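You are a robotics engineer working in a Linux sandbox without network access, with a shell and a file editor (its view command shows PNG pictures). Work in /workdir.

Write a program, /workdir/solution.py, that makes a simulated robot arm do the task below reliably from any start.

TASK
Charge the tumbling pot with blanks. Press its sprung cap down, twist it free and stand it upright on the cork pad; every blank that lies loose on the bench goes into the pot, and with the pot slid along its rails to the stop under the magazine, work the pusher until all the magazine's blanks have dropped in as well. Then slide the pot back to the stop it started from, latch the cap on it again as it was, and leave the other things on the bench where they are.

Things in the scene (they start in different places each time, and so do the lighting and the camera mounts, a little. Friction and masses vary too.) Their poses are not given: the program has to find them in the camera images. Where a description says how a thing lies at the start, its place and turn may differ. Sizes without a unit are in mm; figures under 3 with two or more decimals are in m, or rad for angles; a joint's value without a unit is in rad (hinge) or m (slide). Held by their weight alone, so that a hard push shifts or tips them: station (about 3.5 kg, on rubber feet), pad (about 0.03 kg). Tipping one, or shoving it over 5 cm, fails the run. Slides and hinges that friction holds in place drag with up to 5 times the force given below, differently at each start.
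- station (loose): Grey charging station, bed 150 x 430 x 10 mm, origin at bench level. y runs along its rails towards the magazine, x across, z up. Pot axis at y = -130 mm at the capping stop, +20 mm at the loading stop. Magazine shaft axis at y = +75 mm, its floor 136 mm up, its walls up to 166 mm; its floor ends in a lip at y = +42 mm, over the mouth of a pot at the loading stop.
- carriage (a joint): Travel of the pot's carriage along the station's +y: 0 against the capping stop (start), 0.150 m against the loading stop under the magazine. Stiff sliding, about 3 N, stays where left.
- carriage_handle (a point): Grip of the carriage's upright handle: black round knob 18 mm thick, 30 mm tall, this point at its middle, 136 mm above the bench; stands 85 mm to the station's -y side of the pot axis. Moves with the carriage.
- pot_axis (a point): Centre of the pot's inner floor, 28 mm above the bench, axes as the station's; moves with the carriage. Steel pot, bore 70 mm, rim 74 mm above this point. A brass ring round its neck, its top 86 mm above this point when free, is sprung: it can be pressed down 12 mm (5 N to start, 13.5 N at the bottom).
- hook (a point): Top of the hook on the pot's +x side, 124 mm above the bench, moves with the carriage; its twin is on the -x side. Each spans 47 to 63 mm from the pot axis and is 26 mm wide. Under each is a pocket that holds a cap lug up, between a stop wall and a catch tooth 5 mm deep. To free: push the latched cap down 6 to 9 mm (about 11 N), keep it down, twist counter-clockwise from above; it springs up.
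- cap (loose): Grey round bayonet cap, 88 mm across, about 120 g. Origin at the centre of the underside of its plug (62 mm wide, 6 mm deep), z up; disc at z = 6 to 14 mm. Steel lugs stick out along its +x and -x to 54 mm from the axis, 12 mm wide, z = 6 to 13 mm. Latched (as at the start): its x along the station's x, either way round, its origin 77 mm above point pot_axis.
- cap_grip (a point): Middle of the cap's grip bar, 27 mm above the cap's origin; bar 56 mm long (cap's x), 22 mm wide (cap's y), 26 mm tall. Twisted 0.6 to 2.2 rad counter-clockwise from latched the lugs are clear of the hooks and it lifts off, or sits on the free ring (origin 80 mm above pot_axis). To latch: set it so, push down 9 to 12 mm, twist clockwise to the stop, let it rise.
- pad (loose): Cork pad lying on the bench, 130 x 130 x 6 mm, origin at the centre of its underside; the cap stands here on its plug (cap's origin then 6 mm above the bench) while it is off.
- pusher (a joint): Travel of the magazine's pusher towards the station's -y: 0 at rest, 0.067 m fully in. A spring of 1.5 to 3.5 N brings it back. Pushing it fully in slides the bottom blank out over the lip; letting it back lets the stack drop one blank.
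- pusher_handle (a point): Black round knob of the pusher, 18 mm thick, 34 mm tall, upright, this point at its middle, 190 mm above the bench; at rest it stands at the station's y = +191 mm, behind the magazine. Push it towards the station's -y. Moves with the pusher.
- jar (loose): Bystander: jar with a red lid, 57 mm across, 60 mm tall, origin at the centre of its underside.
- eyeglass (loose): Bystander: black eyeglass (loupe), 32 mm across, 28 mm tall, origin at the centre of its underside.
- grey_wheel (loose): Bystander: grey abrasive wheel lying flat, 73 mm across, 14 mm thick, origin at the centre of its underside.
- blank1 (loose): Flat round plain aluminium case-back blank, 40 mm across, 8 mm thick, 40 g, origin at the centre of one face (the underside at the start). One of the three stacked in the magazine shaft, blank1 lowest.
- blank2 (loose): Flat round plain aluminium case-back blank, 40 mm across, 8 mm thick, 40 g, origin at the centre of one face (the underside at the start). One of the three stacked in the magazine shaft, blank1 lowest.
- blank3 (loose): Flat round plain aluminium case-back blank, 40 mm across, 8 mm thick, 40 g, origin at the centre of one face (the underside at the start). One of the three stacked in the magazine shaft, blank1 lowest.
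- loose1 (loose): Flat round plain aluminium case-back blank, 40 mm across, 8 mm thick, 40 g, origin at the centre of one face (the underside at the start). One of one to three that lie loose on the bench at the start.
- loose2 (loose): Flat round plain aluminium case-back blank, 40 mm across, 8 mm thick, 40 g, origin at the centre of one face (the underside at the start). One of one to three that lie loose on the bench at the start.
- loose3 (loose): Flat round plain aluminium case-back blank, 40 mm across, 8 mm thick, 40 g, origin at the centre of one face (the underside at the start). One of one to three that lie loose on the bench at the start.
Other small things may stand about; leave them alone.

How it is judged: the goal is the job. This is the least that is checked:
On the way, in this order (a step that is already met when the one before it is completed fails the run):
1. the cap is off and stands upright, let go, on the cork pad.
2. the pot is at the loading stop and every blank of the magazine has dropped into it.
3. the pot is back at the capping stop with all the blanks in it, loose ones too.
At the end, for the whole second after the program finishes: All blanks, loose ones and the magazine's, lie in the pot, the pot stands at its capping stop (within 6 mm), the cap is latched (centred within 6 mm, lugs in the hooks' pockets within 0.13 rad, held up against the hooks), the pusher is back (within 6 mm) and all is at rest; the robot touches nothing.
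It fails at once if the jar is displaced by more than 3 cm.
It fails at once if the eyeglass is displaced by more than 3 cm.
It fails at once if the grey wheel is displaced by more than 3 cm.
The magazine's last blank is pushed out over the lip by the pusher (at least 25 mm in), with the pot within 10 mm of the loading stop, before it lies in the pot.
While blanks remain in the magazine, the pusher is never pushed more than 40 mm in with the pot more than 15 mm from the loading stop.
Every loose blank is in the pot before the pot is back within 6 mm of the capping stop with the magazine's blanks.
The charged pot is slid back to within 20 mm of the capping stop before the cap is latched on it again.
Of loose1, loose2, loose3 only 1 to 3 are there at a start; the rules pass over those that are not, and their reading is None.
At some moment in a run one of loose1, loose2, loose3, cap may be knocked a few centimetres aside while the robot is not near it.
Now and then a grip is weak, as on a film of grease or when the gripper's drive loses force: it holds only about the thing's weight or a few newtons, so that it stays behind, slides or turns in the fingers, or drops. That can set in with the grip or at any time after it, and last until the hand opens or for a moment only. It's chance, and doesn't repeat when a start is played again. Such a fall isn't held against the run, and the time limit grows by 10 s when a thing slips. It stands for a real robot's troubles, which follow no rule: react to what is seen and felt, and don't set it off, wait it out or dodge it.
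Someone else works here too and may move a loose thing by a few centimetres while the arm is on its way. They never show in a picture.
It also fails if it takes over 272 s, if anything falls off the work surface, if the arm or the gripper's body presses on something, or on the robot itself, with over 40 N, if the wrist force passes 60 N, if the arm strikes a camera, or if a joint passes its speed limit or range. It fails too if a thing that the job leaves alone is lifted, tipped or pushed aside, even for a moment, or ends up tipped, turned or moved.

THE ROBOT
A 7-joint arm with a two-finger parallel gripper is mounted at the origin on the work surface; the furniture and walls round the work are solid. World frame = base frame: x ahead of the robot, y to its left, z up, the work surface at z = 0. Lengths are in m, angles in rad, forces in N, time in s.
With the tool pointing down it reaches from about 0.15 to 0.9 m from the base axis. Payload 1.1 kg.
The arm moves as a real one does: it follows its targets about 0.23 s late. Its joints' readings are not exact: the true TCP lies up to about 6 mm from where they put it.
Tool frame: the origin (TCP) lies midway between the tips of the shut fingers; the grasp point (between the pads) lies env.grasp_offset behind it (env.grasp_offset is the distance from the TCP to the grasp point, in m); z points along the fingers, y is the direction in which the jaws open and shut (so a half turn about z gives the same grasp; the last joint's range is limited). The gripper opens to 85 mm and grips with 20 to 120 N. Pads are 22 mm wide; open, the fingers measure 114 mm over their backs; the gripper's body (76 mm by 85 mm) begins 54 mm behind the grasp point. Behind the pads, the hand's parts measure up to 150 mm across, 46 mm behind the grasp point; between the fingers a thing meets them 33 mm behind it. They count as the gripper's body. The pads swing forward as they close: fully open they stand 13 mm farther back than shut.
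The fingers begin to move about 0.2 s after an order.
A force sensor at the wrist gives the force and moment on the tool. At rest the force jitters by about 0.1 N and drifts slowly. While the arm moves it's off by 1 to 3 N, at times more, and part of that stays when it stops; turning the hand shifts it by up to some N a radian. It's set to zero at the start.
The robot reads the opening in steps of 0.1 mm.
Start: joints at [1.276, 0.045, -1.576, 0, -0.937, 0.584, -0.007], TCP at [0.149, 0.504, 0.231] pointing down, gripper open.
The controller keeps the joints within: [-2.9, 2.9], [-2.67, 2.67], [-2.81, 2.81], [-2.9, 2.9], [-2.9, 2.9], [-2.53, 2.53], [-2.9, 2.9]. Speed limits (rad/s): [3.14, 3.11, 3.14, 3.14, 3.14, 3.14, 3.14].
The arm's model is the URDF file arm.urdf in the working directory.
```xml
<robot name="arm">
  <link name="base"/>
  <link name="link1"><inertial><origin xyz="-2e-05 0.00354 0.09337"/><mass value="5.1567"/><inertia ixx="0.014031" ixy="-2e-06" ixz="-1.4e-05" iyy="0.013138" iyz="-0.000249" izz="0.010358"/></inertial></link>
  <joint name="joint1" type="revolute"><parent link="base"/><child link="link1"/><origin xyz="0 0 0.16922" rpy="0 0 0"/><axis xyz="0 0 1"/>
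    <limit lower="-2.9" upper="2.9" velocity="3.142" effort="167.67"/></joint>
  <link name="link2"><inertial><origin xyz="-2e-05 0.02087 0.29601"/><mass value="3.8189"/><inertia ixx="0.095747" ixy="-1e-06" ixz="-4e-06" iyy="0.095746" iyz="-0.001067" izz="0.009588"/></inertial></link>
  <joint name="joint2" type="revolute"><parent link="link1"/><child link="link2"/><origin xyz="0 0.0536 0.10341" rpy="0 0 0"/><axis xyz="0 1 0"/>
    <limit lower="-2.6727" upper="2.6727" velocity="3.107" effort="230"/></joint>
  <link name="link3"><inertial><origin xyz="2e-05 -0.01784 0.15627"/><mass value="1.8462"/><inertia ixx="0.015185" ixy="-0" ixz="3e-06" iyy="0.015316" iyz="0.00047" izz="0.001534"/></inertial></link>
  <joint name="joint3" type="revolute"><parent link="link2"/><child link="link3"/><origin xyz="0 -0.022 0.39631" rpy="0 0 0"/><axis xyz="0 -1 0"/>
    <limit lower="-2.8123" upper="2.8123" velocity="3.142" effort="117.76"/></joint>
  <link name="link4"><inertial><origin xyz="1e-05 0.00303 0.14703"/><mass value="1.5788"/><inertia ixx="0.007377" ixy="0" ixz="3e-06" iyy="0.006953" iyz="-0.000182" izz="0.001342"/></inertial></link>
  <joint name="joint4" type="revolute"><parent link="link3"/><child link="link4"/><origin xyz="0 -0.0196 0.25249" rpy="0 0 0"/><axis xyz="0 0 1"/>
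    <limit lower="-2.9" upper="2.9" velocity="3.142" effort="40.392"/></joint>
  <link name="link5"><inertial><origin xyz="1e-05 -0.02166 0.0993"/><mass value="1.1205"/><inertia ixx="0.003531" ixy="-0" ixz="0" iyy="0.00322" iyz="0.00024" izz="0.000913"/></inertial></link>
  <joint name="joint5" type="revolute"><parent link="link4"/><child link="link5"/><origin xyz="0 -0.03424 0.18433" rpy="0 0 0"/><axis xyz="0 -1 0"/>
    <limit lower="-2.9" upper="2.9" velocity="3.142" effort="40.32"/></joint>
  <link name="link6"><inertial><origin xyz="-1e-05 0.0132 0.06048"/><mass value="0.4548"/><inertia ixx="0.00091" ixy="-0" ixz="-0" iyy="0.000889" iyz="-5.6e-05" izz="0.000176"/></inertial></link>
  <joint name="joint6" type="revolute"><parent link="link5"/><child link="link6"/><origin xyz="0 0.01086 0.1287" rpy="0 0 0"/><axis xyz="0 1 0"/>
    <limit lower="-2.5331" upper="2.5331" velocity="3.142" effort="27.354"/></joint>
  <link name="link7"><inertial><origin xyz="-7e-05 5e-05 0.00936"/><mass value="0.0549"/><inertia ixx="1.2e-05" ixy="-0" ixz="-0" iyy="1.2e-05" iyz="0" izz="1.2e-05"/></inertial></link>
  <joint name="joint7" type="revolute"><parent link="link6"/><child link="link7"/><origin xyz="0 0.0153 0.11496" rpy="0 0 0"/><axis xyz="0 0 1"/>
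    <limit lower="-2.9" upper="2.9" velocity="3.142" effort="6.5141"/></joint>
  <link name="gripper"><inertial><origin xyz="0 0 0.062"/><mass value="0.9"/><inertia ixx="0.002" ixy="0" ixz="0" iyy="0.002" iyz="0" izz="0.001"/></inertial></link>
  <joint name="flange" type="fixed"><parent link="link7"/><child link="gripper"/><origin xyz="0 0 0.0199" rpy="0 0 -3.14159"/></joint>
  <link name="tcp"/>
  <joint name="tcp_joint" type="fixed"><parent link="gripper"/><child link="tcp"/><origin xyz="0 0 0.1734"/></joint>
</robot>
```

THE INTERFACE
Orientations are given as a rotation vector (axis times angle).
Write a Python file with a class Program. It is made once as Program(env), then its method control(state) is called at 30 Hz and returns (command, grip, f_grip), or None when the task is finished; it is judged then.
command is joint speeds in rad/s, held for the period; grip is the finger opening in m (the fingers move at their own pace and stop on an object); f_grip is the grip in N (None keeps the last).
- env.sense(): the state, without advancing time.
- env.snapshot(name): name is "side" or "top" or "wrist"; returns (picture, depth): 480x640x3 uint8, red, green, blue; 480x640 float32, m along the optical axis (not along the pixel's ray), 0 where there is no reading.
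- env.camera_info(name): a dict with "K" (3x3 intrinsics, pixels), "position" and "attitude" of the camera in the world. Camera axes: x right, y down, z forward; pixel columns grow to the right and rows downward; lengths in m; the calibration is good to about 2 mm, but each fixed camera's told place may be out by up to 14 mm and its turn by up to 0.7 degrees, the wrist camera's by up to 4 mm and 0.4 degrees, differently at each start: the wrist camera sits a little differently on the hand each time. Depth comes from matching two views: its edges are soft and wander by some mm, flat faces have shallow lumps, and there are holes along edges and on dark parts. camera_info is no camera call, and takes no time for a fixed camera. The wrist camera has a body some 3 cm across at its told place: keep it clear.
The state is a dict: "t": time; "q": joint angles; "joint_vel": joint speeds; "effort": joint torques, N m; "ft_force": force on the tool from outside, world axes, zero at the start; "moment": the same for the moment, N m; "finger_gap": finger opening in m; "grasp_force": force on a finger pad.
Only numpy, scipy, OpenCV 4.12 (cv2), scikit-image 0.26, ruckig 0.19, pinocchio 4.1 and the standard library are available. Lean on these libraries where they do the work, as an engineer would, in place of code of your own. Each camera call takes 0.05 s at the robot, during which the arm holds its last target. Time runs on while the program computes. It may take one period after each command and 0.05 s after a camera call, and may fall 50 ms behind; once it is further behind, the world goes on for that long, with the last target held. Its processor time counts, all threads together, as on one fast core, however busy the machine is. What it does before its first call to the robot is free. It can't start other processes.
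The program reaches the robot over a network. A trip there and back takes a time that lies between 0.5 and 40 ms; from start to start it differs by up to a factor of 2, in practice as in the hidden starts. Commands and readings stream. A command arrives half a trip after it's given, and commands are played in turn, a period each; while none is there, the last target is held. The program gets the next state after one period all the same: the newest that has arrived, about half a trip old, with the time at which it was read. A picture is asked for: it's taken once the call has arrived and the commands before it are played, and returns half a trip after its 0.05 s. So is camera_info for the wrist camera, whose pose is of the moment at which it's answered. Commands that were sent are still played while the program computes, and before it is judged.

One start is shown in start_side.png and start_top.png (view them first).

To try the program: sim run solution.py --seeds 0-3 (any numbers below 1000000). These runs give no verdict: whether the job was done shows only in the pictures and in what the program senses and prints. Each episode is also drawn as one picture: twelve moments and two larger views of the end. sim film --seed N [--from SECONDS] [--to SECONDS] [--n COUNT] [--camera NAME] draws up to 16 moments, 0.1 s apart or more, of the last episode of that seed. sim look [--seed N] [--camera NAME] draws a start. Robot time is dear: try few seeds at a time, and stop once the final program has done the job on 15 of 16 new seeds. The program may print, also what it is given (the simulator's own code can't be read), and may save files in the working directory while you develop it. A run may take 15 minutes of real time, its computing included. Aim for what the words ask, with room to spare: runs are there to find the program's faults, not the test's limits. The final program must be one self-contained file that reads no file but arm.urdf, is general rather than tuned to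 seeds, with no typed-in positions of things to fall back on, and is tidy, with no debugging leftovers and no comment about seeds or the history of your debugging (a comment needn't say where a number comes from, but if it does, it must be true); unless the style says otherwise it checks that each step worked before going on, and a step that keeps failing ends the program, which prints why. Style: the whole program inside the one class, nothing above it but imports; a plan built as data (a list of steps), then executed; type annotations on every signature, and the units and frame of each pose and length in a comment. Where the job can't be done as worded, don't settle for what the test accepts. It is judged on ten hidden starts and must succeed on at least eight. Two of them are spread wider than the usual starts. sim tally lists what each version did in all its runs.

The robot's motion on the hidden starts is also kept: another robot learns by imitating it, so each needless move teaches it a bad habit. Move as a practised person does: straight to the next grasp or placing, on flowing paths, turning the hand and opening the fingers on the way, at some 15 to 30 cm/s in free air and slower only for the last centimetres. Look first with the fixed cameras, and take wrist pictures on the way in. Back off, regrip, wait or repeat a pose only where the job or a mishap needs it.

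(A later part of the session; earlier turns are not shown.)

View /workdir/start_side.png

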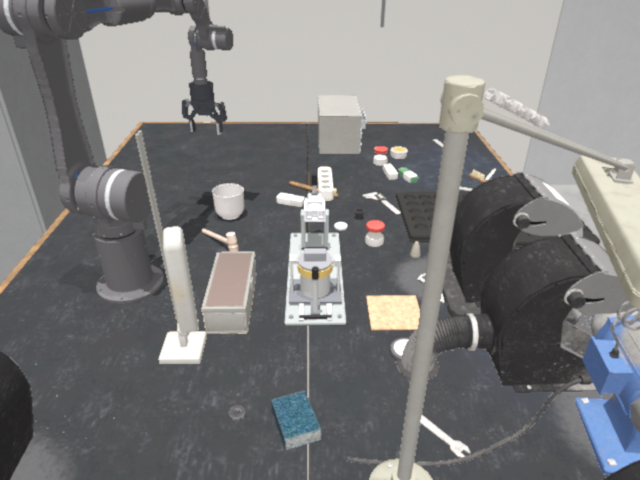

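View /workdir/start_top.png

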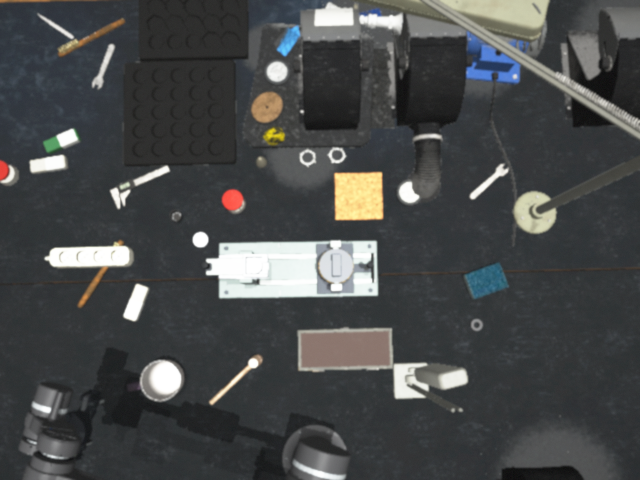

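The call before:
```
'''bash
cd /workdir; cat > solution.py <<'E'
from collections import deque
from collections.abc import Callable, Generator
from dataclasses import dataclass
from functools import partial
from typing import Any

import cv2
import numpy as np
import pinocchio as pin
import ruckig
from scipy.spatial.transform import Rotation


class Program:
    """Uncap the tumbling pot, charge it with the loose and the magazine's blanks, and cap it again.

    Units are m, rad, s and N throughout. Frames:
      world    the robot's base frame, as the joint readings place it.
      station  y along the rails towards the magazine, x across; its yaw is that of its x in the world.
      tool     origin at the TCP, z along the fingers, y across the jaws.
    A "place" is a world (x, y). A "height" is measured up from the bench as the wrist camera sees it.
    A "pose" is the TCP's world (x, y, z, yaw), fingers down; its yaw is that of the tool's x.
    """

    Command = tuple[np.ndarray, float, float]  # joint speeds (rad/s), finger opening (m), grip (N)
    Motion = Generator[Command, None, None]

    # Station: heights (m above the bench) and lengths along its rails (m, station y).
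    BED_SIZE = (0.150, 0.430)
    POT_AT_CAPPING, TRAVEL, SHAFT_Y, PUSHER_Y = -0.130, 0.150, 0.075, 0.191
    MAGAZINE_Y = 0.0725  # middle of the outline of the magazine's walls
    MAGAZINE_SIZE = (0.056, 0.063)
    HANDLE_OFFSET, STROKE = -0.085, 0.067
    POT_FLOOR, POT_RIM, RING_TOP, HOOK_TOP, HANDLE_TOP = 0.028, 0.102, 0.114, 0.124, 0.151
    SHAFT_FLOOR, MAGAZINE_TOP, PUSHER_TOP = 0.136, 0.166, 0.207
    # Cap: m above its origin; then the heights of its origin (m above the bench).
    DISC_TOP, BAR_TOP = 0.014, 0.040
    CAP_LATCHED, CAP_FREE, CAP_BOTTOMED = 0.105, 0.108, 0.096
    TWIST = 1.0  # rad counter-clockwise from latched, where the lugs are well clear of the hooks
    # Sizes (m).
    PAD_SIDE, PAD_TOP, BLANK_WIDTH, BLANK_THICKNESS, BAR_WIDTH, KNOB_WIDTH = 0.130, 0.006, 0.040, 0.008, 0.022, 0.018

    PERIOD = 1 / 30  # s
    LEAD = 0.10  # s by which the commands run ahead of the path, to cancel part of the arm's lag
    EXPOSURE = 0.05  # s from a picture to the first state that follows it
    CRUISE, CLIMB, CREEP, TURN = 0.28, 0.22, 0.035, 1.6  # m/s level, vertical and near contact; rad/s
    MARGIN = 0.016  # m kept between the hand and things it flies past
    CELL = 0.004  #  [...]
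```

View /workdir/m.png

```text
t
 0.1449447319999999
 [ 0.08    0.0084 -0.1374]
 -0.15133346315348106
 Program.Thing(place=array([0.517 , 0.0678]), top=0.166, yaw=0.0, tilt=0.0, seen=-1.0)
 Program.Thing(place=array([0.6992, 0.0167]), top=0.006, yaw=np.float64(1.533002608817255), tilt=0.0, seen=-1.0)
 [Program.Thing(place=array([ 0.5703, -0.2877]), top=0.008, yaw=0.0, tilt=0.0, seen=-1.0), Program.Thing(place=array([0.5443, 0.3321]), top=0.008, yaw=0.0, tilt=0.0, seen=-1.0), Program.Thing(place=array([0.5385, 0.4064]), top=0.008, yaw=0.0, tilt=0.0, seen=-1.0)]
t
 0.12757307299999998
 [ 0.0791  0.0124 -0.1376]
 -3.0055915581088737
 Program.Thing(place=array([ 0.5111, -0.077 ]), top=0.166, yaw=0.0, tilt=0.0, seen=-1.0)
 Program.Thing(place=array([0.6776, 0.0991]), top=0.006, yaw=np.float64(0.2452667167785329), tilt=0.0, seen=-1.0)
 [Program.Thing(place=array([ 0.6098, -0.3641]), top=0.008, yaw=0.0, tilt=0.0, seen=-1.0), Program.Thing(place=array([0.6007, 0.2791]), top=0.008, yaw=0.0, tilt=0.0, seen=-1.0), Program.Thing(place=array([0.5198, 0.4085]), top=0.008, yaw=0.0, tilt=0.0, seen=-1.0)]
pusher 2.5167 0.044 bench -0.0077 yaw -3.0056 carriage 0.0
    pad [0.6788 0.0934] 0.006 0.211 0.0
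    b [0.6109 0.2747] 0.0079 3.923 0.016
    b [0.5303 0.4037] 0.0081 3.555 0.022
    3 [] []
mv 3.0417 0.023 bench -0.0076 yaw -3.0056 carriage 0.0
    pad [0.679  0.0923] 0.006 0.203 0.0
    b [0.6104 0.2749] 0.0077 4.293 0.012
    b [0.53   0.4036] 0.0081 4.577 0.005
    3 [] []
mv 3.4333 0.043 bench -0.0076 yaw -3.0056 carriage 0.0
    cap [ 0.5229 -0.1113] 0.1452 3.261 0.012
    pad [0.6791 0.0921] 0.006 0.207 0.0
    b [0.6123 0.2738] 0.008 4.371 0.012
    b [0.5322 0.4038] 0.0081 1.627 0.024
    3 [] []
mv 3.8333 0.029 bench -0.0075 yaw -3.0056 carriage 0.0
    cap [ 0.5226 -0.114 ] 0.1452 3.265 0.018
    pad [0.6796 0.0898] 0.006 0.224 0.0
    b [0.6125 0.2715] 0.008 1.885 0.015
    3 [] []
pot high 4.9917 0.024 bench -0.0076 yaw -3.0056 carriage 0.0
    cap [ 0.5234 -0.1131] 0.1452 3.267 0.008
    pad [0.6796 0.0898] 0.006 0.23 0.0
    b [ 0.6171 -0.3699] 0.0079 4.119 0.01
    3 [] []
pot low 6.4833 0.025 bench -0.0078 yaw -3.0056 carriage 0.0
    cap [ 0.5233 -0.1136] 0.1452 3.271 0.006
    pad [0.6796 0.0898] 0.006 0.23 0.0
    3 [] []
pot turned 8.675 0.023 bench -0.0077 yaw -3.0056 carriage 0.0
    cap [ 0.5234 -0.1134] 0.1452 3.279 0.005
    pad [0.6886 0.0917] 0.006 1.779 0.0
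    3 [] []
mv 9.4 0.026 bench -0.0079 yaw -3.0056 carriage 0.0
    cap [ 0.5242 -0.1136] 0.1452 3.262 0.002
    b [ 0.748  -0.3112] 0.1132 3.043 0.428
    4 [] []
mv 9.8 0.039 bench -0.0083 yaw -3.0056 carriage 0.0
    cap [ 0.5265 -0.1157] 0.1452 3.253 0.009
    b [ 0.6179 -0.3722] 0.0081 1.688 0.018
    4 [] []
blank high 11.0917 0.024 bench -0.0087 yaw -3.0056 carriage 0.0
    b [ 0.6188 -0.3698] 0.008 3.959 0.003
    4 [] []
blank shut 12.35 0.034 bench -0.0088 yaw -3.0056 carriage 0.0
    b [ 0.6193 -0.3702] 0.008 3.934 0.007
    4 [] []
```

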